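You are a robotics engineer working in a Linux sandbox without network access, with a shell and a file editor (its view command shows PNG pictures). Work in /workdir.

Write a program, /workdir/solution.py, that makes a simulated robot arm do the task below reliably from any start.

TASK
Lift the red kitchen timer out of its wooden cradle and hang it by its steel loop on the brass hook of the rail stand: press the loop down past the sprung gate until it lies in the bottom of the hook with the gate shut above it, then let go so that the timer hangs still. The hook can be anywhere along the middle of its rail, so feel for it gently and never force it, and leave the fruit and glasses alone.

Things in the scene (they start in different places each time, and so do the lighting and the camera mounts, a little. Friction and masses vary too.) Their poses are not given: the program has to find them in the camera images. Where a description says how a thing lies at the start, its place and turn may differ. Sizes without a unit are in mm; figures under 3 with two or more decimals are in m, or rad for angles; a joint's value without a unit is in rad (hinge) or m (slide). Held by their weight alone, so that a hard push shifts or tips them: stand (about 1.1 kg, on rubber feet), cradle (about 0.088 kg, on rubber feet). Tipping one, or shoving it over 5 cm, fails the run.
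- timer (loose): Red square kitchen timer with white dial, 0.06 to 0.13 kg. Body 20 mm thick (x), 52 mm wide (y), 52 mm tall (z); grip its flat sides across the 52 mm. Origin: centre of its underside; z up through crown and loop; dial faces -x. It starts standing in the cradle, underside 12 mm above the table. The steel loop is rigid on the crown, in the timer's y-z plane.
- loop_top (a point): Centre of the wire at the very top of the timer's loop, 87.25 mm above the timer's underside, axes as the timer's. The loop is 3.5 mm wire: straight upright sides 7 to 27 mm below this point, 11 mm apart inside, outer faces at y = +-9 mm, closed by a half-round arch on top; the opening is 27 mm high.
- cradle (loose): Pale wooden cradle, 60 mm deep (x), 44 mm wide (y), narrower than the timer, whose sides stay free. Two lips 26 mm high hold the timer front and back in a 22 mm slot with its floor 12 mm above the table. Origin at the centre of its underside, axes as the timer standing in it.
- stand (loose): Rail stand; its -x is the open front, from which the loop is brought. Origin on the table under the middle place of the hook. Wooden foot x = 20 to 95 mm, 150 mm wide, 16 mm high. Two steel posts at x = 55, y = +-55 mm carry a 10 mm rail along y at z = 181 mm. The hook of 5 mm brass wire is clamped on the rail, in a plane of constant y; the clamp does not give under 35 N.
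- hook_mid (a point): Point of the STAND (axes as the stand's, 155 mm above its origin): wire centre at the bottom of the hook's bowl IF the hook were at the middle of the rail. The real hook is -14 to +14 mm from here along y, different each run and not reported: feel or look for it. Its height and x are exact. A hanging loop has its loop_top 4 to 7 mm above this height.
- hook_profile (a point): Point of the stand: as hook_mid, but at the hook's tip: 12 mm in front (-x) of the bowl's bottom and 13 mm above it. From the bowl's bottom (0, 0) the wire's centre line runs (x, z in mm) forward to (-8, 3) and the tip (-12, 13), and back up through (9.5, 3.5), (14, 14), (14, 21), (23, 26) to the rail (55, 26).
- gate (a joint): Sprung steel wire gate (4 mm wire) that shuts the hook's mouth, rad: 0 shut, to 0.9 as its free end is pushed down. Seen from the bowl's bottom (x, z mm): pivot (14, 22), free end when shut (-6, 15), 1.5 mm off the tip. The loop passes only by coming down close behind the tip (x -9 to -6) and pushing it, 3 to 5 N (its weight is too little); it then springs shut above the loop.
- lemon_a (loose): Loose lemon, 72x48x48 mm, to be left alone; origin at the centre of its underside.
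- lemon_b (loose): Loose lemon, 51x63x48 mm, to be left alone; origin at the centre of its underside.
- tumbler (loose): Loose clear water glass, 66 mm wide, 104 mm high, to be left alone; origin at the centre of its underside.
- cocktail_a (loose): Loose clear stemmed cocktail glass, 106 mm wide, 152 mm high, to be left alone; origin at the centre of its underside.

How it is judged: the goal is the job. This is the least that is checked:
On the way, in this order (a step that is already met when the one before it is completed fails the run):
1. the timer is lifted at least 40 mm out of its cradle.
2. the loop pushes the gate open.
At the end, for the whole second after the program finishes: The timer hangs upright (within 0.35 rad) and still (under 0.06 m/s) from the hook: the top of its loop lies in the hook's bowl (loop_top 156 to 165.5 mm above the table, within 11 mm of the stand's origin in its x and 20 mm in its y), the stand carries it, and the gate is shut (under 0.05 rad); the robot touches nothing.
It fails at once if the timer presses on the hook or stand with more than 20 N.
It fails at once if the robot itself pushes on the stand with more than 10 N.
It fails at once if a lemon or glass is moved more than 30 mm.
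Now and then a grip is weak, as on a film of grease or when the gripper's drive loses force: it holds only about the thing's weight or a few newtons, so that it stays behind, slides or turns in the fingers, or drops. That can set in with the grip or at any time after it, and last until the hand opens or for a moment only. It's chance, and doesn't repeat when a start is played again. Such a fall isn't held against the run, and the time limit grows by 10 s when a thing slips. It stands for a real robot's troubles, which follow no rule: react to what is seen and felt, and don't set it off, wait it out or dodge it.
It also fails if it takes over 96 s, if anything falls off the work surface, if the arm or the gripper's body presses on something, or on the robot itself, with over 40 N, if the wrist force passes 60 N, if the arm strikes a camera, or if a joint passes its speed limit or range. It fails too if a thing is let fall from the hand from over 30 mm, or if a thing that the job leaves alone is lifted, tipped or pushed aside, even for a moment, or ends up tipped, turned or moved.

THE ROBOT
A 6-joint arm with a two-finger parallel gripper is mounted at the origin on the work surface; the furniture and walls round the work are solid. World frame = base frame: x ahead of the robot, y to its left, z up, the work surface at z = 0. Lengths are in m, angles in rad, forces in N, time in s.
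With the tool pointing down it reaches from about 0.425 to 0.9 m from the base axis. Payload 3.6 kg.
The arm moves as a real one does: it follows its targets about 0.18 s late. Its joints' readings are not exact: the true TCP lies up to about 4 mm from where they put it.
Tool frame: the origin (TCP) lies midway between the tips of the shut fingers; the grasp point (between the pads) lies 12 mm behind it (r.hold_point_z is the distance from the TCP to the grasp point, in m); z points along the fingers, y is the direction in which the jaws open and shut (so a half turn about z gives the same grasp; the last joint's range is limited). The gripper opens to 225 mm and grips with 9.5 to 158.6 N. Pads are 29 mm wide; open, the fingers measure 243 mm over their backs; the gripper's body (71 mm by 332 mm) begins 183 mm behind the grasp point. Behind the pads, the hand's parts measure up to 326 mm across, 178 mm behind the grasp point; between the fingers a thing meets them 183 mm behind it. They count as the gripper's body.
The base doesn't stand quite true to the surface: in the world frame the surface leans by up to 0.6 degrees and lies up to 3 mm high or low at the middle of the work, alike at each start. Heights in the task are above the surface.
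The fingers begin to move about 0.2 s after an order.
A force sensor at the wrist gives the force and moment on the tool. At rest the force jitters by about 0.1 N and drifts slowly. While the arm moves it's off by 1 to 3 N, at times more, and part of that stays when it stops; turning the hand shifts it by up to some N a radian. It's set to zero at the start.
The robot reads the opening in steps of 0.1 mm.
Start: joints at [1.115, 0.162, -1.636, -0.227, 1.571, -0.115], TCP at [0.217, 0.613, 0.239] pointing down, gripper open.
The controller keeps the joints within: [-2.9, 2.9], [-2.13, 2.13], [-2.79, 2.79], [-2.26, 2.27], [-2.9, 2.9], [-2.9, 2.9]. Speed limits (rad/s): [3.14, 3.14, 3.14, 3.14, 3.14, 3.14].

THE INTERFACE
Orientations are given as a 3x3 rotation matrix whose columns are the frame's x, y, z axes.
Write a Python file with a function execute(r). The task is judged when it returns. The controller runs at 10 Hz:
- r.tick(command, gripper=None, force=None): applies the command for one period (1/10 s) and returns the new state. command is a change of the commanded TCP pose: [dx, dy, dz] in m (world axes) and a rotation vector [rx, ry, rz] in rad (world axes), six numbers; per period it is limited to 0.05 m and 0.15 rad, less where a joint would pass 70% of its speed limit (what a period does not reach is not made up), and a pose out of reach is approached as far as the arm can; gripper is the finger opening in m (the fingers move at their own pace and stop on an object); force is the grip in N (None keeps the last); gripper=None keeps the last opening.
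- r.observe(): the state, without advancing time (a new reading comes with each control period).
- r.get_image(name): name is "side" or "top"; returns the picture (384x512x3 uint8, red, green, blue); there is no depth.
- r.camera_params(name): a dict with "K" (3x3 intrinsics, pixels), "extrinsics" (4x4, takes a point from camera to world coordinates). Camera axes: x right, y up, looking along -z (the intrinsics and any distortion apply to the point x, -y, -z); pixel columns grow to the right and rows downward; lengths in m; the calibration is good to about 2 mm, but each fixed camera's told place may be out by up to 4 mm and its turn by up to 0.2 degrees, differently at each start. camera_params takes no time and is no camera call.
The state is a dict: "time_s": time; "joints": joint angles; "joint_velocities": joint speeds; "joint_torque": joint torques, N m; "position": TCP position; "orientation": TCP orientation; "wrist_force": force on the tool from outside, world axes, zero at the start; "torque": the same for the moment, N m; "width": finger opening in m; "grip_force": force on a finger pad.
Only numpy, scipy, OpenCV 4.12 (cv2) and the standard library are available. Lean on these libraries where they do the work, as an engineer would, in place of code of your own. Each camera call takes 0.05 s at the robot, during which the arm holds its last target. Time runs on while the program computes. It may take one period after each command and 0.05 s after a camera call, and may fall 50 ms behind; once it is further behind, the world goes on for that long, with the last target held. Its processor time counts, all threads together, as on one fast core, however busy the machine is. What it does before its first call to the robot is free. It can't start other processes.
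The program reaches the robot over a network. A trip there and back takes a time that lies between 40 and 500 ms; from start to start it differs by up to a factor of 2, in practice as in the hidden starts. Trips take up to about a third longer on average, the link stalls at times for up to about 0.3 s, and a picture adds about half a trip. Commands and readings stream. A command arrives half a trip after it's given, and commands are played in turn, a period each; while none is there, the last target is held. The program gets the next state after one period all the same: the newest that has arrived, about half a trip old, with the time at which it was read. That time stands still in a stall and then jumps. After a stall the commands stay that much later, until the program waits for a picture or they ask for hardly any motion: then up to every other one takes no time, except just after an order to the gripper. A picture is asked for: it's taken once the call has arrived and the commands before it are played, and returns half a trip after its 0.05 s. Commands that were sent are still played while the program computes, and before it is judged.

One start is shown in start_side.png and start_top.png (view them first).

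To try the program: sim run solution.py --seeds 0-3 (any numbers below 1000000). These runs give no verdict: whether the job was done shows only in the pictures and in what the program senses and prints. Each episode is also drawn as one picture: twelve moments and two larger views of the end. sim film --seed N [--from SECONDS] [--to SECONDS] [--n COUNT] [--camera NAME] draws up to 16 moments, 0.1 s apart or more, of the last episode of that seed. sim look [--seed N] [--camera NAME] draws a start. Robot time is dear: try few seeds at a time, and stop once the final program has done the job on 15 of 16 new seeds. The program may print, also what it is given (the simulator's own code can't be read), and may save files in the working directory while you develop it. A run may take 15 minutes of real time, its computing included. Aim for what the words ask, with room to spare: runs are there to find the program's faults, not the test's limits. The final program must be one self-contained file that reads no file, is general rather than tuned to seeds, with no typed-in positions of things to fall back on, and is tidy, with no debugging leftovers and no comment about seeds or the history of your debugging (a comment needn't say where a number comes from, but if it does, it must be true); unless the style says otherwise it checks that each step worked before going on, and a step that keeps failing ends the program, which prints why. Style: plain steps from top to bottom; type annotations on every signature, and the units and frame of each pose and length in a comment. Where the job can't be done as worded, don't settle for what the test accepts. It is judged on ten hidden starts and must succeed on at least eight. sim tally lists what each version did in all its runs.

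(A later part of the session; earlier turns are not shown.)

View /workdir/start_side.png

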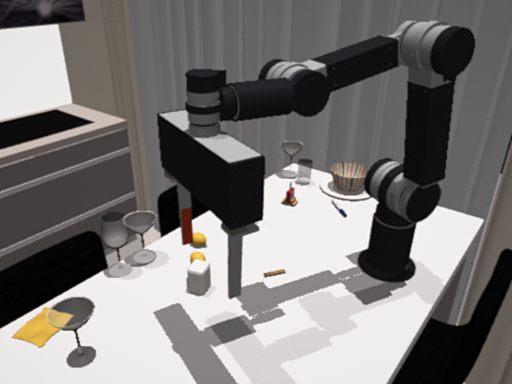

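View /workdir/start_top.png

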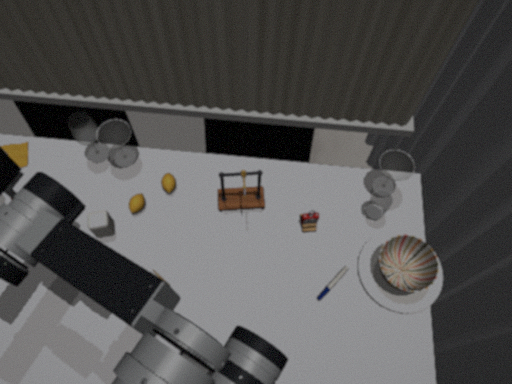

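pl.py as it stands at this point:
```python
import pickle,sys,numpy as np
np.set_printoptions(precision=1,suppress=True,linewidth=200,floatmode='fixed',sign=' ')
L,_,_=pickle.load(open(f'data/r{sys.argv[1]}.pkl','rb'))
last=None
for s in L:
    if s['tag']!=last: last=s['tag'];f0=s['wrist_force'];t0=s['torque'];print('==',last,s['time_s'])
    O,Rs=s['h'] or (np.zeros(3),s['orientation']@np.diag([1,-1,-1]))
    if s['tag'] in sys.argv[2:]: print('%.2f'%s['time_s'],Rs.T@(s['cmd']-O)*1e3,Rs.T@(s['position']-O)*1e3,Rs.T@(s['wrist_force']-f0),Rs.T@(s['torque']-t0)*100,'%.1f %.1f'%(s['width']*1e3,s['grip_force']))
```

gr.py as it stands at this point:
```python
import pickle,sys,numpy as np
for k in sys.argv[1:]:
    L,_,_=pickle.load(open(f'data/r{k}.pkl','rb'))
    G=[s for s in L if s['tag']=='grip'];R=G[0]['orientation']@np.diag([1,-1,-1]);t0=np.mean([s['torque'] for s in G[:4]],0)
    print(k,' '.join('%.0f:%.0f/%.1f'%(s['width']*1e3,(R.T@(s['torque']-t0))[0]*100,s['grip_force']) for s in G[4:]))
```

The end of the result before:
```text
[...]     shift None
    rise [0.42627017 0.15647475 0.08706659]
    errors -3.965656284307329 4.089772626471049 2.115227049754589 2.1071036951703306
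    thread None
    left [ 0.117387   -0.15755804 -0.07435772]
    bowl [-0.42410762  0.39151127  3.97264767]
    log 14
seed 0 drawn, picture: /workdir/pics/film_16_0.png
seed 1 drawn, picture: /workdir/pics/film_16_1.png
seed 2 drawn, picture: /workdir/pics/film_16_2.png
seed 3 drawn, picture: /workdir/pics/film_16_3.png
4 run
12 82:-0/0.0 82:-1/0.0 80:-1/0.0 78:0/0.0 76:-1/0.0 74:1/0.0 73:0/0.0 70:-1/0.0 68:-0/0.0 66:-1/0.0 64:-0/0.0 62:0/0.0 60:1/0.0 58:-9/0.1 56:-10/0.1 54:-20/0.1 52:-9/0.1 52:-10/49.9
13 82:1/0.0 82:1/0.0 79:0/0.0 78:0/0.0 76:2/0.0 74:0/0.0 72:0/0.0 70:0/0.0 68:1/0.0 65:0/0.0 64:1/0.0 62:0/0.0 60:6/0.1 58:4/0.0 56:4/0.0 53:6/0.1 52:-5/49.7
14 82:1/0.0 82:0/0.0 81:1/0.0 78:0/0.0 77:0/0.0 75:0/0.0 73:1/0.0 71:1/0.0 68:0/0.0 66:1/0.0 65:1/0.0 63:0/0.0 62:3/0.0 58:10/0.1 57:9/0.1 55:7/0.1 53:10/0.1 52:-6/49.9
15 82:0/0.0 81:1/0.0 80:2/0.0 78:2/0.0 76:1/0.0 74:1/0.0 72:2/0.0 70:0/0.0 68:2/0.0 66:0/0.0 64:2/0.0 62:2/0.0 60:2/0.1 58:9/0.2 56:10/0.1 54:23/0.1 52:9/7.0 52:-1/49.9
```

```bash
cd /workdir; cat > pk.py <<'E'
import pickle,sys,numpy as np,itertools
for k in sys.argv[1:]:
    L,_,_=pickle.load(open(f'data/r{k}.pkl','rb'))
    o=[]
    for t,g in itertools.groupby(L,lambda s:s['tag']):
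        g=list(g);F=np.array([s['wrist_force'] for s in g]);o.append('%s@%.1f:%.1f'%(t,g[0]['time_s'],np.linalg.norm(F-np.median(F,0),axis=1).max()))
    print(k,' '.join(o))
E
python3 pk.py 12 13 14 15; python3 pl.py 14 m y | sed -n 35,110p; python3 pl.py 14 press bowl
```

```text
12 @1.4:5.4 grip@7.6:1.0 lift@9.9:9.2 carry@11.8:3.0 z@17.1:6.4 m@22.7:7.4 y@29.7:3.8 m@32.2:3.6 x@33.9:3.1 thread@36.3:3.1 press@40.2:3.1 bowl@47.0:4.2 open@50.3:8.5
13 @1.4:3.0 grip@6.5:0.6 lift@8.6:3.7 carry@10.6:2.7 z@14.7:4.5 m@20.2:5.4 y@27.2:3.3 m@29.7:3.3 x@31.5:3.1 thread@36.7:3.2 press@40.7:3.4 bowl@47.5:2.8 open@51.3:5.2
14 @1.5:3.2 grip@7.3:0.5 lift@9.5:4.4 carry@11.5:3.0 z@15.8:4.5 m@21.5:3.8 y@27.1:3.8 m@30.2:3.3 x@32.3:3.0 thread@35.5:3.2 press@39.5:3.6 bowl@46.4:2.6 open@51.2:11.2
15 @1.4:8.3 grip@7.3:1.0 lift@9.4:5.2 carry@11.5:5.0 z@15.4:4.6 m@20.1:6.5 y@26.4:3.8 m@29.3:3.6 x@31.4:3.0 thread@36.0:3.0 press@40.0:3.4 bowl@46.9:2.0 open@50.7:3.8
24.30 [-0.0 16.2 -7.0] [-0.1 15.1 -6.6] [-0.2  1.9  3.6] [ 57.9   0.1   1.4] 51.8 49.9
24.40 [-0.0 16.5 -7.0] [ 0.2 15.5 -6.4] [-0.1  1.9  3.6] [59.3 -1.7  1.5] 51.8 49.9
24.48 [-0.0 16.8 -7.0] [ 0.2 15.7 -6.4] [-0.0  1.8  3.6] [ 58.5   0.6   1.8] 51.8 49.9
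24.57 [-0.0 17.1 -7.0] [ 0.2 16.0 -6.4] [-0.2  1.9  3.5] [58.6 -0.2  0.7] 51.8 49.9
24.70 [-0.0 17.4 -7.0] [ 0.1 16.4 -6.4] [ 0.3  1.7  3.5] [ 58.5   0.1   1.9] 51.8 49.9
24.80 [-0.0 17.5 -7.0] [ 0.1 16.6 -6.4] [-0.1  1.7  3.4] [ 58.4   0.1   1.3] 51.8 49.9
24.84 [-0.0 17.5 -7.0] [ 0.1 16.8 -6.5] [ 0.1  2.0  3.2] [58.6 -0.9  0.9] 51.8 49.9
24.93 [-0.0 17.5 -7.0] [ 0.1 17.0 -6.5] [-0.1  1.9  3.4] [ 58.6   0.1   1.1] 51.8 49.9
25.10 [-0.0 17.5 -7.0] [ 0.0 17.5 -6.5] [ 0.0  2.1  3.5] [58.5 -0.1  1.1] 51.8 49.9
25.21 [-0.0 17.5 -7.0] [ 0.0 17.7 -6.5] [ 0.0  1.8  3.5] [59.0 -1.0  0.9] 51.8 49.9
25.31 [-0.0 17.5 -7.0] [-0.0 17.8 -6.5] [-0.1  1.8  3.4] [ 59.0   1.0   2.4] 51.8 49.9
25.36 [-0.0 17.5 -7.0] [-0.0 17.8 -6.5] [ 0.2  2.0  3.4] [58.9 -0.7  1.5] 51.8 49.9
25.51 [-0.0 17.5 -7.0] [-0.0 17.8 -6.5] [-0.1  1.8  3.7] [58.1 -0.0  1.4] 51.8 49.9
25.60 [-0.0 17.5 -7.0] [-0.0 17.8 -6.5] [-0.2  1.9  3.3] [58.7 -0.9  1.4] 51.8 49.9
25.70 [-0.0 17.5 -7.0] [-0.0 17.8 -6.5] [-0.1  1.9  3.4] [59.0 -0.3  1.3] 51.8 49.9
25.80 [-0.0 17.5 -6.2] [-0.0 17.8 -6.5] [-0.0  2.0  3.4] [ 59.1   0.5   0.6] 51.8 49.9
25.91 [-0.0 17.5 -5.4] [-0.0 17.8 -6.5] [ 0.1  1.9  3.5] [58.3 -0.3  1.7] 51.8 49.9
26.01 [-0.0 17.5 -4.6] [-0.0 17.8 -6.5] [-0.0  1.9  3.3] [59.1 -1.4  1.8] 51.8 49.9
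26.11 [-0.0 17.5 -3.8] [-0.0 17.8 -6.5] [-0.1  1.8  3.4] [ 58.1   0.9   0.9] 51.8 49.9
26.15 [-0.0 17.5 -3.0] [-0.0 17.8 -6.5] [ 0.0  2.1  3.4] [58.6 -0.2  1.9] 51.8 49.9
26.31 [-0.0 17.5 -2.2] [ 1.3 18.4 -5.4] [ 0.3  1.7  3.3] [ 57.6   0.6   1.1] 51.8 49.9
26.40 [-0.0 17.5 -1.4] [ 1.6 18.5 -5.1] [ 0.6  2.1  4.1] [61.2 -4.9  1.5] 51.8 49.9
26.45 [-0.0 17.5 -0.6] [ 0.9 18.2 -5.4] [ 0.1  1.7  2.6] [ 51.0   2.1   0.9] 51.8 49.9
26.61 [-0.0 17.5  0.2] [ 0.2 17.9 -4.0] [ 0.1  1.7  3.3] [58.7 -0.3  1.5] 51.8 49.9
26.64 [-0.0 17.5  1.0] [ 0.2 17.9 -3.6] [-0.0  2.0  3.4] [59.3 -0.6  1.3] 51.8 49.9
26.81 [-0.0 17.5  1.8] [ 0.1 17.9 -1.8] [ 0.5  4.7  1.0] [138.4  -3.9   3.2] 51.8 49.9
26.87 [-0.0 17.5  2.6] [ 0.0 17.9 -1.3] [ 0.2  4.3  1.0] [134.8  -2.5   3.1] 51.8 49.9
26.98 [ 0.1 17.9 -4.9] [-0.0 17.9 -0.3] [ 0.1  4.1  0.8] [132.1  -1.2   3.1] 51.8 49.9
== y 27.1
27.10 [ 0.1 17.9 -4.9] [  0.1  17.9   0.8] [ 0.0  0.0  0.0] [ 0.0  0.0  0.0] 51.8 49.9
27.18 [ 0.1 17.9 -4.9] [  0.1  18.0   1.6] [-0.1 -0.0  0.4] [ 6.5  0.9 -0.4] 51.8 49.9
27.26 [ 0.1 17.9 -4.9] [  0.2  18.0   2.3] [-0.4  0.1  1.2] [ 7.9  4.0 -0.0] 51.8 49.9
27.38 [ 0.1 17.9 -4.9] [  0.7  18.3   2.5] [-0.9 -2.6  1.9] [-69.8  12.0  -1.5] 51.8 49.9
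27.44 [ 0.1 17.9 -4.9] [  3.3  19.4   3.1] [ 1.2 -2.6  3.5] [-79.9 -15.5  -0.7] 51.8 49.9
27.60 [ 0.1 17.9 -4.9] [ 2.5 19.2 -0.4] [ 0.5 -3.0  1.3] [-83.9  -0.8  -1.3] 51.8 49.9
27.68 [ 0.1 17.9 -4.9] [ 1.7 18.9 -1.9] [-0.0 -3.2  2.0] [-84.1  -1.8  -1.5] 51.8 49.9
27.77 [ 0.1 17.9 -4.9] [ 1.0 18.6 -3.0] [ 0.0 -3.3  2.2] [-83.7  -2.1  -1.2] 51.8 49.9
27.86 [ 0.1 17.9 -4.9] [ 0.7 18.5 -3.6] [ 0.2 -3.1  2.1] [-83.4  -3.5  -1.0] 51.8 49.9
28.00 [ 0.1 17.9 -4.9] [ 0.4 18.4 -4.1] [ 0.3 -3.1  2.0] [-83.5  -3.7  -1.4] 51.8 49.9
28.05 [ 0.1 17.9 -4.9] [ 0.3 18.3 -4.2] [ 0.0 -3.0  2.1] [-83.2  -4.5  -1.0] 51.8 49.9
28.18 [ 0.1 17.9 -4.9] [ 0.3 18.3 -4.3] [ 0.2 -2.9  2.1] [-82.8  -4.6  -1.5] 51.8 49.9
28.29 [ 0.1 17.7 -4.7] [ 0.2 18.3 -4.4] [ 0.2 -3.0  2.3] [-83.4  -4.4  -1.1] 51.8 49.9
28.40 [ 0.1 17.5 -4.5] [ 0.2 18.3 -4.4] [ 0.2 -3.1  2.1] [-83.0  -3.8  -1.1] 51.8 49.9
28.49 [ 0.1 17.2 -4.3] [ 0.2 18.3 -4.4] [ 0.2 -3.0  2.1] [-83.2  -4.3  -0.9] 51.8 49.9
28.60 [ 0.1 17.0 -4.1] [ 0.2 18.3 -4.4] [ 0.1 -3.1  2.3] [-83.1  -4.7  -1.0] 51.8 49.9
28.69 [ 0.1 16.8 -3.9] [ 0.2 18.3 -4.4] [ 0.1 -3.0  2.3] [-83.1  -5.6  -1.7] 51.8 49.9
28.77 [ 0.1 16.6 -3.7] [ 0.2 18.3 -4.4] [ 0.3 -3.1  2.2] [-83.1  -4.4  -1.5] 51.8 49.9
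28.88 [ 0.1 16.3 -3.5] [ 0.2 18.3 -4.4] [ 0.2 -3.1  2.1] [-83.3  -4.7  -1.1] 51.8 49.9
28.99 [ 0.1 16.1 -3.3] [ 0.2 18.3 -4.4] [ 0.0 -2.9  2.2] [-82.8  -4.1  -1.5] 51.8 49.9
29.08 [ 0.1 15.9 -3.1] [ 0.2 18.3 -4.4] [ 0.2 -3.0  2.3] [-83.8  -4.3  -1.2] 51.8 49.9
29.18 [ 0.1 15.7 -2.9] [ 0.2 18.3 -4.4] [ 0.9 -2.9  3.3] [-78.6 -15.8  -1.5] 51.8 49.9
29.28 [ 0.1 15.4 -2.7] [-0.7 17.9 -4.6] [-0.6 -1.8  2.1] [-65.2   5.6  -0.6] 51.8 49.9
29.38 [ 0.1 15.2 -2.5] [-0.7 17.4 -4.1] [-0.0 -2.8  2.5] [-83.2  -4.0  -0.8] 51.8 49.9
29.50 [ 0.1 15.0 -2.3] [-0.6 16.7 -3.6] [ 0.0 -2.9  2.1] [-83.5  -4.7  -1.2] 51.8 49.9
29.61 [ 0.1 14.8 -2.1] [-0.6 16.2 -3.3] [ 0.2 -2.7  2.1] [-82.8  -5.6  -1.0] 51.8 49.9
29.68 [ 0.1 14.6 -1.9] [-0.6 15.9 -3.1] [ 0.3 -2.7  2.2] [-83.5  -4.7  -0.9] 51.8 49.9
29.77 [ 0.1 14.3 -1.7] [-0.7 15.5 -3.0] [ 0.4 -2.2  1.9] [-70.7  -7.5  -0.5] 51.8 49.9
29.86 [ 0.1 14.1 -1.5] [-0.7 15.3 -2.8] [ 0.6 -1.0  1.0] [-29.2 -17.5   0.1] 51.8 49.9
30.00 [ 0.1 13.9 -1.3] [-0.9 15.0 -2.7] [ 1.1 -0.6 -0.3] [-11.6 -29.5   0.5] 51.8 49.9
30.07 [-0.7 17.1 -4.4] [-1.0 14.7 -2.6] [ 0.9 -0.4 -0.6] [-12.4 -22.8   0.5] 51.8 49.9
== m 30.2
30.20 [-0.7 13.1 -3.6] [-1.1 10.3 -2.5] [ 0.0  0.0  0.0] [ 0.0  0.0  0.0] 51.8 49.9
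30.29 [-0.6 13.6 -1.5] [-1.2 10.1 -2.3] [-0.3  0.1 -0.0] [ 1.6  1.9 -0.1] 51.8 49.9
30.40 [-0.4 14.2  1.6] [-1.2  9.9 -2.2] [-0.3  0.3  0.7] [ 2.6  6.0  0.3] 51.8 49.9
30.50 [-0.3 14.8  5.0] [-1.2  9.9 -2.2] [-0.1  0.3  0.5] [ 3.8  3.5 -0.7] 51.8 49.9
30.61 [-0.1 15.4  8.1] [-0.7 10.8 -1.6] [ 0.1 -2.4  3.3] [-67.9   3.5  -0.6] 51.8 49.9
30.70 [-0.0 15.8 10.2] [ 0.2 12.1 -0.5] [-0.6 -2.2  2.5] [-75.9  16.2  -1.7] 51.8 49.9
30.76 [-0.0 16.0 11.0] [  1.5  13.3   0.9] [ 0.0 -2.5  3.0] [-69.9   6.6  -0.8] 51.8 49.9
30.89 [-0.6 16.0 11.4] [  0.5  14.3   1.9] [ 0.2 -2.2  1.5] [-71.8  10.8  -1.2] 51.8 49.9
31.00 [-2.4 16.0 12.5] [-0.2 15.0  4.5] [-0.1 -2.0  2.4] [-71.1   9.6  -1.1] 51.8 49.9
31.06 [-5.2 16.0 14.3] [-0.1 15.4  6.4] [ 0.2 -2.4  3.0] [-71.0   9.0  -1.3] 51.8 49.9
31.19 [-8.6 16.0 16.5] [  0.1  16.1   9.7] [-0.5 -2.0  3.0] [-71.1   8.7  -1.3] 51.8 49.9
31.30 [-12.5  16.0  19.0] [-0.3 16.3 11.0] [ 0.0 -2.1  2.7] [-72.4   7.4  -1.1] 51.8 49.9
31.36 [-16.4  16.0  21.5] [-0.9 16.3 11.6] [ 0.2 -2.2  1.9] [-72.4   6.3  -0.8] 51.8 49.9
31.50 [-19.9  16.0  23.7] [-3.1 16.5 13.9] [-0.2 -1.8  2.4] [-73.3   7.2  -1.0] 51.8 49.9
31.57 [-22.6  16.0  25.5] [-4.6 16.7 15.5] [ 0.1 -2.4  2.6] [-73.1   7.9  -1.1] 51.8 49.9
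==  1.5
== grip 7.3
== lift 9.5083
== carry 11.5
== z 15.775
== m 21.5
== y 27.1
== m 30.2
== x 32.3333
== thread 35.4917
== press 39.4917
39.49 [-7.5 -0.0 22.5] [-7.5  0.4 23.0] [ 0.0  0.0  0.0] [ 0.0  0.0  0.0] 51.8 49.9
39.60 [-7.5 -0.0 22.5] [-7.5  0.4 23.0] [ 0.0 -0.0 -0.2] [ 0.1 -0.1  0.6] 51.8 49.9
39.67 [-7.5 -0.0 22.5] [-7.5  0.4 23.0] [-0.1  0.1  0.1] [ 0.5 -0.4 -0.2] 51.8 49.9
39.77 [-7.7 -0.0 22.5] [-7.5  0.4 23.0] [-0.2  0.1  0.2] [ 0.2  0.5  0.4] 51.8 49.9
39.89 [-7.7 -0.0 22.2] [-7.5  0.4 23.0] [ 0.0 -0.0  0.1] [ 0.2  0.0  0.6] 51.8 49.9
39.98 [-7.7 -0.0 21.9] [-7.5  0.4 23.0] [ 0.2  0.1 -0.1] [ 0.5 -0.1  0.1] 51.8 49.9
40.08 [-7.7 -0.0 21.6] [-7.5  0.4 23.0] [ 0.1  0.2  0.1] [-0.0 -0.5  0.6] 51.8 49.9
40.20 [-7.7 -0.0 21.3] [-7.5  0.4 23.0] [-0.1 -0.2  0.2] [ 0.5 -0.3  0.8] 51.8 49.9
40.29 [-7.7 -0.0 21.0] [-7.5  0.4 23.0] [ 0.1 -0.0  0.2] [ 1.0 -0.2  0.3] 51.8 49.9
40.40 [-7.7 -0.0 20.7] [-6.8  0.6 23.4] [-0.0 -0.1  0.2] [ 0.8  0.0  0.6] 51.8 49.9
40.51 [-7.7 -0.0 20.4] [-6.6  0.7 23.3] [ 0.1 -0.4  0.1] [-1.2  0.3 -0.2] 51.8 49.9
40.60 [-7.7 -0.0 20.1] [-6.3  0.8 23.3] [-0.3 -0.2 -0.1] [-0.0  1.2  0.7] 51.8 49.9
40.66 [-7.7 -0.0 19.8] [-6.1  0.9 23.3] [ 0.2 -0.2  0.2] [-0.8  1.4  0.4] 51.8 49.9
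40.77 [-7.7 -0.0 19.5] [-5.6  1.1 23.4] [-0.3 -0.3  0.2] [-0.8  1.4  0.2] 51.8 49.9
40.88 [-7.7 -0.0 19.2] [-5.3  1.2 23.4] [-0.1 -0.0  0.3] [-0.3  2.0  0.1] 51.8 49.9
40.99 [-7.7 -0.0 18.9] [-5.8  1.0 22.6] [ 0.2 -0.1  0.1] [-0.1  2.2  0.3] 51.8 49.9
41.09 [-7.7 -0.0 18.6] [-6.6  0.7 21.5] [-0.3 -0.0 -0.1] [ 0.2  1.4  0.8] 51.8 49.9
41.20 [-7.7 -0.0 18.3] [-7.1  0.5 20.8] [ 0.3 -0.1  0.1] [ 0.2  0.7  0.4] 51.8 49.9
41.30 [-7.7 -0.0 18.0] [-7.3  0.4 20.2] [ 0.1 -0.2  0.2] [ 0.9  0.9 -0.2] 51.8 49.9
41.39 [-7.7 -0.0 17.7] [-7.4  0.4 19.9] [ 0.3 -0.2 -0.2] [ 0.2 -0.6  0.0] 51.8 49.9
41.47 [-7.7 -0.0 17.4] [-7.5  0.4 19.6] [ 0.3 -0.2  0.2] [-0.3 -1.0  1.2] 51.8 49.9
41.59 [-7.7 -0.0 17.1] [-7.6  0.3 19.1] [ 0.2  0.1  0.1] [-0.0 -1.0  0.1] 51.8 49.9
41.62 [-7.7 -0.0 16.8] [-7.6  0.3 19.0] [ 0.3 -0.1  0.1] [-0.0  0.2  0.9] 51.8 49.9
41.80 [-7.7 -0.0 16.5] [-7.6  0.3 18.5] [ 0.4 -0.1  0.0] [ 0.0 -0.3 -0.7] 51.8 49.9
41.89 [-7.7 -0.0 16.2] [-7.6  0.3 18.2] [ 0.2 -0.2  0.3] [ 0.3 -0.5  0.9] 51.8 49.9
41.99 [-7.7 -0.0 15.9] [-7.6  0.3 17.9] [ 0.1 -0.1  0.1] [ 0.1  0.3  0.1] 51.8 49.9
42.07 [-7.7 -0.0 15.6] [-7.6  0.3 17.7] [ 0.2 -0.3  0.2] [ 0.9  0.6  0.0] 51.8 49.9
42.17 [-7.7 -0.0 15.3] [-7.6  0.3 17.4] [-0.2  0.0  0.8] [ 4.6  6.9 -0.2] 51.8 49.9
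42.29 [-7.7 -0.0 15.0] [-7.5  0.4 17.1] [-0.5  0.3  1.5] [ 11.7  14.1   0.7] 51.8 49.9
42.39 [-7.7 -0.0 14.7] [-7.5  0.4 16.8] [-0.3  0.6  1.6] [ 14.4  10.7   0.6] 51.8 49.9
42.47 [-7.7 -0.0 14.4] [-7.5  0.4 16.6] [-0.4  0.3  1.6] [ 15.0  11.7   0.9] 51.8 49.9
42.58 [-7.7 -0.0 14.1] [-7.6  0.3 16.2] [-0.4  0.5  1.9] [ 15.2  15.3   0.2] 51.8 49.9
42.68 [-7.6 -0.0 13.8] [-7.6  0.3 15.8] [-0.7  0.6  1.9] [ 14.9  18.5   0.3] 51.8 49.9
42.79 [-7.5 -0.0 13.5] [-7.6  0.3 15.5] [-0.6  0.3  2.1] [ 14.3  22.6   0.7] 51.8 49.9
42.87 [-7.4 -0.0 13.2] [-7.6  0.3 15.2] [-1.0  0.6  1.6] [ 14.6  25.1   0.2] 51.8 49.9
42.98 [-7.3 -0.0 13.0] [-7.7  0.3 14.9] [-1.0  0.4  1.8] [ 13.8  30.1   0.5] 51.8 49.9
43.07 [-7.2 -0.0 12.7] [-7.6  0.3 14.6] [-1.2  0.2  1.6] [ 12.4  31.8   0.5] 51.8 49.9
43.20 [-7.1 -0.0 12.4] [-7.6  0.3 14.2] [-1.1  0.4  2.1] [ 10.3  35.3   0.4] 51.8 49.9
43.30 [-7.0 -0.0 12.1] [-7.5  0.4 14.0] [-1.2  0.6  1.9] [10.8 39.2 -0.6] 51.8 49.9
43.38 [-6.9 -0.0 11.8] [-7.4  0.4 13.7] [-1.6  0.2  1.9] [ 10.1  39.3   0.4] 51.8 49.9
43.48 [-6.8 -0.0 11.6] [-7.3  0.4 13.5] [-1.5  0.3  2.1] [  9.4  42.4   0.0] 51.8 49.9
43.58 [-6.7 -0.0 11.3] [-7.2  0.5 13.2] [-1.3  0.2  2.3] [  8.6  45.2   0.0] 51.8 49.9
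43.67 [-6.6 -0.0 11.0] [-7.2  0.5 12.9] [-1.5  0.2  1.8] [  6.6  46.8   0.2] 51.8 49.9
43.79 [-6.5 -0.0 10.7] [-7.1  0.5 12.6] [-1.9  0.2  2.3] [  9.2  50.8   0.1] 51.8 49.9
43.88 [-6.3 -0.0 10.4] [-7.0  0.6 12.3] [-2.0  0.4  1.8] [ 7.4 52.1 -0.5] 51.8 49.9
43.98 [-6.2 -0.0 10.2] [-6.9  0.6 12.0] [-2.1  0.2  2.2] [ 7.0 56.4 -0.4] 51.8 49.9
44.07 [-6.1 -0.0  9.9] [-6.8  0.6 11.8] [-2.1  0.1  1.9] [ 5.7 57.8 -0.9] 51.8 49.9
44.16 [-6.0 -0.0  9.6] [-6.8  0.7 11.5] [-2.3  0.2  2.0] [  5.8  60.2   0.2] 51.8 49.9
44.27 [-5.9 -0.0  9.3] [-6.7  0.7 11.2] [-2.7  1.0  2.0] [ 13.7  71.0   1.0] 51.8 49.9
44.40 [-5.8 -0.0  9.0] [-6.5  0.5 10.8] [-2.6  0.7  1.8] [ 19.0  78.5   0.6] 51.8 49.9
44.50 [-5.7 -0.0  8.8] [-6.3  0.4 10.6] [-2.8  0.4  1.7] [ 13.3  83.1   0.4] 51.8 49.9
44.61 [-5.6 -0.0  8.5] [-6.1  0.4 10.3] [-3.1  0.3  2.0] [ 10.9  83.9   0.0] 51.8 49.9
44.70 [-5.3 -0.0  8.5] [-6.0  0.4 10.0] [-3.0  0.2  1.6] [ 11.6  82.2   0.0] 51.8 49.9
44.79 [-5.0 -0.0  8.5] [-5.9  0.4  9.8] [-2.9  0.2  2.0] [ 9.0 82.5 -0.1] 51.8 49.9
44.89 [-4.7 -0.0  8.5] [-5.8  0.4  9.5] [-3.0  0.1  1.8] [  9.6  87.0   0.2] 51.8 49.9
45.00 [-4.4 -0.0  8.5] [-5.6  0.2  9.2] [-3.5  0.3  1.4] [ 8.2 97.8 -0.2] 51.8 49.9
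45.09 [-4.1 -0.0  8.5] [-5.3 -0.2  9.1] [ 0.3 -0.3  0.1] [-1.1 -3.2  0.2] 51.8 49.9
45.20 [-3.8 -0.0  8.5] [-5.2 -0.3  8.8] [ 0.1 -0.2  0.0] [ 0.9 -0.5  1.0] 51.8 49.9
45.29 [-3.5 -0.0  8.5] [-5.2 -0.3  8.6] [ 0.2 -0.2  0.1] [ 1.5 -0.8  0.3] 51.8 49.9
45.40 [-3.2 -0.0  8.5] [-5.2 -0.5  8.3] [ 0.0 -0.0  0.2] [ 0.9 -1.4  0.4] 51.8 49.9
45.48 [-2.9 -0.0  8.5] [-5.2 -0.5  8.1] [-0.1  0.1  0.0] [ 1.5 -0.4  0.3] 51.8 49.9
45.56 [-2.6 -0.0  8.5] [-5.2 -0.6  7.9] [-0.1 -0.1  0.2] [ 1.1 -1.2  0.1] 51.8 49.9
45.71 [-2.3 -0.0  8.5] [-5.2 -0.8  7.5] [ 0.0  0.0  0.1] [ 1.3 -1.0  1.0] 51.8 49.9
45.79 [-2.3 -0.0  8.5] [-5.2 -0.9  7.2] [ 0.3  0.1 -0.1] [ 1.4 -1.1  0.2] 51.8 49.9
45.89 [-2.3 -0.0  8.5] [-5.2 -1.0  7.0] [-0.2 -0.0  0.0] [ 1.1 -0.3 -0.1] 51.8 49.9
46.00 [-2.3 -0.0  8.5] [-4.1 -0.7  7.7] [ 0.2  0.1  0.4] [ 1.3 -1.9  0.1] 51.8 49.9
46.11 [-2.3 -0.0  8.5] [-3.2 -0.5  8.2] [-0.1  0.2 -0.3] [ 0.9 -2.8 -0.2] 51.8 49.9
46.14 [-2.3 -0.0  8.5] [-3.0 -0.4  8.3] [ 0.1 -0.2 -0.1] [ 1.3 -1.6  0.0] 51.8 49.9
46.29 [-2.3 -0.0  8.5] [-2.2 -0.2  8.9] [ 0.3 -0.3  0.1] [ 1.3 -1.2 -0.5] 51.8 49.9
== bowl 46.375
46.38 [-2.3 -0.0  8.5] [-2.1 -0.1  9.0] [ 0.0  0.0  0.0] [ 0.0  0.0  0.0] 51.8 49.9
46.50 [-2.3 -0.0  8.5] [-2.0 -0.1  9.0] [ 0.1 -0.0 -0.1] [-0.7  0.7 -0.8] 51.8 49.9
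46.58 [-2.3 -0.0  8.5] [-2.0  0.1  9.1] [-0.1 -0.3 -0.1] [ 0.3  0.7  0.4] 51.8 49.9
46.68 [-2.2 -0.0  8.4] [-2.1  0.3  9.1] [ 0.0 -0.0 -0.1] [-1.3  0.2 -0.1] 51.8 49.9
46.77 [-2.2 -0.0  8.2] [-2.1  0.3  9.1] [ 0.1 -0.1  0.2] [-1.1  0.2 -0.4] 51.8 49.9
46.88 [-2.1 -0.0  8.1] [-2.1  0.3  9.1] [-0.1 -0.1  0.1] [-0.7 -0.4  0.1] 51.8 49.9
46.93 [-2.1 -0.0  7.9] [-2.1  0.3  9.1] [ 0.0 -0.2  0.1] [-0.4 -0.6  0.2] 51.8 49.9
47.02 [-2.0 -0.0  7.8] [-2.1  0.3  9.1] [ 0.1 -0.3  0.0] [-0.8  0.1  0.1] 51.8 49.9
47.19 [-2.0 -0.0  7.6] [-2.1  0.3  9.1] [ 0.9  0.6  0.9] [  9.8 -11.2   0.0] 51.8 49.9
47.25 [-1.9 -0.0  7.5] [-2.2  0.3  8.8] [-0.4 -0.1 -0.0] [-0.1  4.8 -0.1] 51.8 49.9
47.40 [-1.9 -0.0  7.4] [-1.8  0.5  8.8] [-0.2  0.0  0.3] [ 0.0 -0.9 -0.1] 51.8 49.9
47.48 [-1.8 -0.0  7.2] [-1.6  0.5  8.8] [-0.0 -0.0  0.1] [-0.8 -0.0 -0.8] 51.8 49.9
47.58 [-1.8 -0.0  7.1] [-1.5  0.6  8.8] [-0.2  0.0 -0.1] [-0.9 -0.3 -0.3] 51.8 49.9
47.66 [-1.7 -0.0  6.9] [-1.3  0.6  8.8] [-0.1 -0.2  0.0] [-1.2  0.7  0.6] 51.8 49.9
47.81 [-1.7 -0.0  6.8] [-1.0  0.6  8.7] [-0.1 -0.3 -0.1] [-2.6  0.3 -0.4] 51.8 49.9
47.89 [-1.6 -0.0  6.7] [-0.8  0.6  8.7] [ 0.1  0.0  0.0] [-1.0  0.2  0.0] 51.8 49.9
47.98 [-1.6 -0.0  6.5] [-0.6  0.6  8.7] [ 0.0 -0.0 -0.3] [-0.7  0.6 -0.5] 51.8 49.9
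48.09 [-1.5 -0.0  6.4] [-0.5  0.7  8.7] [-0.1 -0.1 -0.1] [-1.1  0.9  0.1] 51.8 49.9
48.18 [-1.5 -0.0  6.2] [-0.3  0.7  8.6] [ 0.0  0.2 -0.2] [-1.1  0.5 -0.1] 51.8 49.9
48.31 [-1.4 -0.0  6.1] [-0.1  0.8  8.6] [-0.0 -0.0 -0.1] [-0.4  0.9 -0.3] 51.8 49.9
48.38 [-1.4 -0.0  5.9] [ 0.0  0.8  8.6] [-0.1  0.2  0.0] [-0.7  1.0 -0.0] 51.8 49.9
48.44 [-1.3 -0.0  5.8] [ 0.1  0.9  8.5] [ 1.0  0.5  1.1] [  5.4 -11.2   0.5] 51.8 49.9
48.61 [-1.3 -0.0  5.7] [-0.9  0.5  7.3] [-0.2  0.2 -0.1] [-0.6  1.9 -0.3] 51.8 49.9
48.71 [-1.2 -0.0  5.5] [-1.1  0.4  7.0] [-0.4  0.0  0.2] [-1.4  0.3 -0.3] 51.8 49.9
48.77 [-1.2 -0.0  5.4] [-1.2  0.4  6.8] [-0.2 -0.1  0.1] [-0.3 -0.7 -0.1] 51.8 49.9
48.90 [-1.1 -0.0  5.2] [-1.2  0.4  6.5] [-0.1  0.2  0.2] [-0.8 -0.1 -0.1] 51.8 49.9
48.98 [-1.1 -0.0  5.1] [-1.2  0.4  6.4] [ 0.1 -0.0  0.3] [-0.8 -0.6 -0.1] 51.8 49.9
49.10 [-1.0 -0.0  5.0] [-1.2  0.4  6.2] [-0.1 -0.2  0.0] [-0.8  0.0  0.4] 51.8 49.9
49.18 [-1.0 -0.0  4.8] [-1.2  0.4  6.1] [-0.0  0.1  0.3] [-0.6  0.5 -0.1] 51.8 49.9
49.30 [-0.9 -0.0  4.7] [-1.2  0.4  5.9] [ 0.1  0.0  0.2] [-0.6 -0.2  0.0] 51.8 49.9
49.39 [-0.9 -0.0  4.5] [-1.1  0.4  5.8] [ 0.1  0.3  0.1] [-0.6 -0.5 -0.3] 51.8 49.9
49.49 [-0.8 -0.0  4.4] [-1.0  0.3  5.6] [-0.0 -0.0  0.3] [-0.8 -0.3  0.3] 51.8 49.9
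49.59 [-0.8 -0.0  4.2] [-0.9  0.2  5.5] [-0.1 -0.1  0.0] [-0.8  0.1 -0.3] 51.8 49.9
49.62 [-0.7 -0.0  4.1] [-0.9  0.2  5.4] [ 0.1 -0.0  0.0] [-1.1 -0.8 -0.6] 51.8 49.9
49.77 [-0.7 -0.0  4.0] [-0.8  0.2  5.2] [-0.0  0.1  0.2] [-1.0 -0.4  0.1] 51.8 49.9
49.83 [-0.6 -0.0  3.8] [-0.8  0.2  5.1] [-0.0 -0.0  0.1] [-0.5 -0.5 -0.1] 51.8 49.9
49.99 [-0.6 -0.0  3.7] [-0.7  0.2  4.9] [ 0.3 -0.0  0.0] [-0.8 -0.5 -0.5] 51.8 49.9
50.11 [-0.5 -0.0  3.5] [-0.7  0.3  4.7] [-0.2 -0.2  0.1] [-0.5 -0.5 -0.2] 51.8 49.9
50.20 [-0.5 -0.0  3.4] [-0.7  0.3  4.6] [ 0.1 -0.1  0.2] [-0.5  0.6  0.0] 51.8 49.9
50.28 [-0.4 -0.0  3.3] [-0.6  0.3  4.5] [-0.0 -0.2  0.1] [-0.5  0.1 -0.4] 51.8 49.9
50.38 [-0.4 -0.0  3.1] [-0.6  0.3  4.3] [ 0.1 -0.1 -0.1] [ 0.0  0.5 -1.1] 51.8 49.9
50.50 [-0.4 -0.0  3.0] [-0.5  0.3  4.2] [-0.1 -0.0  0.3] [-0.9  0.5 -0.6] 51.8 49.9
50.59 [-0.3 -0.0  2.8] [-0.5  0.3  4.0] [ 0.0  0.0  0.1] [-0.6 -0.8 -0.3] 51.8 49.9
50.67 [-0.3 -0.0  2.7] [-0.5  0.4  3.9] [ 0.3  0.0  0.1] [ 0.1  0.4 -0.5] 51.8 49.9
50.74 [-0.2 -0.0  2.6] [-0.4  0.4  3.8] [ 0.1  0.0  0.2] [ 1.8  0.1 -0.2] 51.8 49.9
50.88 [-0.2 -0.0  2.4] [-0.3  0.4  3.7] [-0.1  0.1  1.1] [ 7.1  2.4 -0.5] 51.8 49.9
50.97 [-0.1 -0.0  2.3] [-0.2  0.5  3.6] [-0.2  0.4  1.6] [11.0  5.4 -0.0] 51.8 49.9
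51.08 [-1.1  0.4  5.9] [-0.1  0.5  3.5] [-0.5  0.4  2.5] [ 13.8   9.8   0.0] 51.8 49.9
== open 51.2
```

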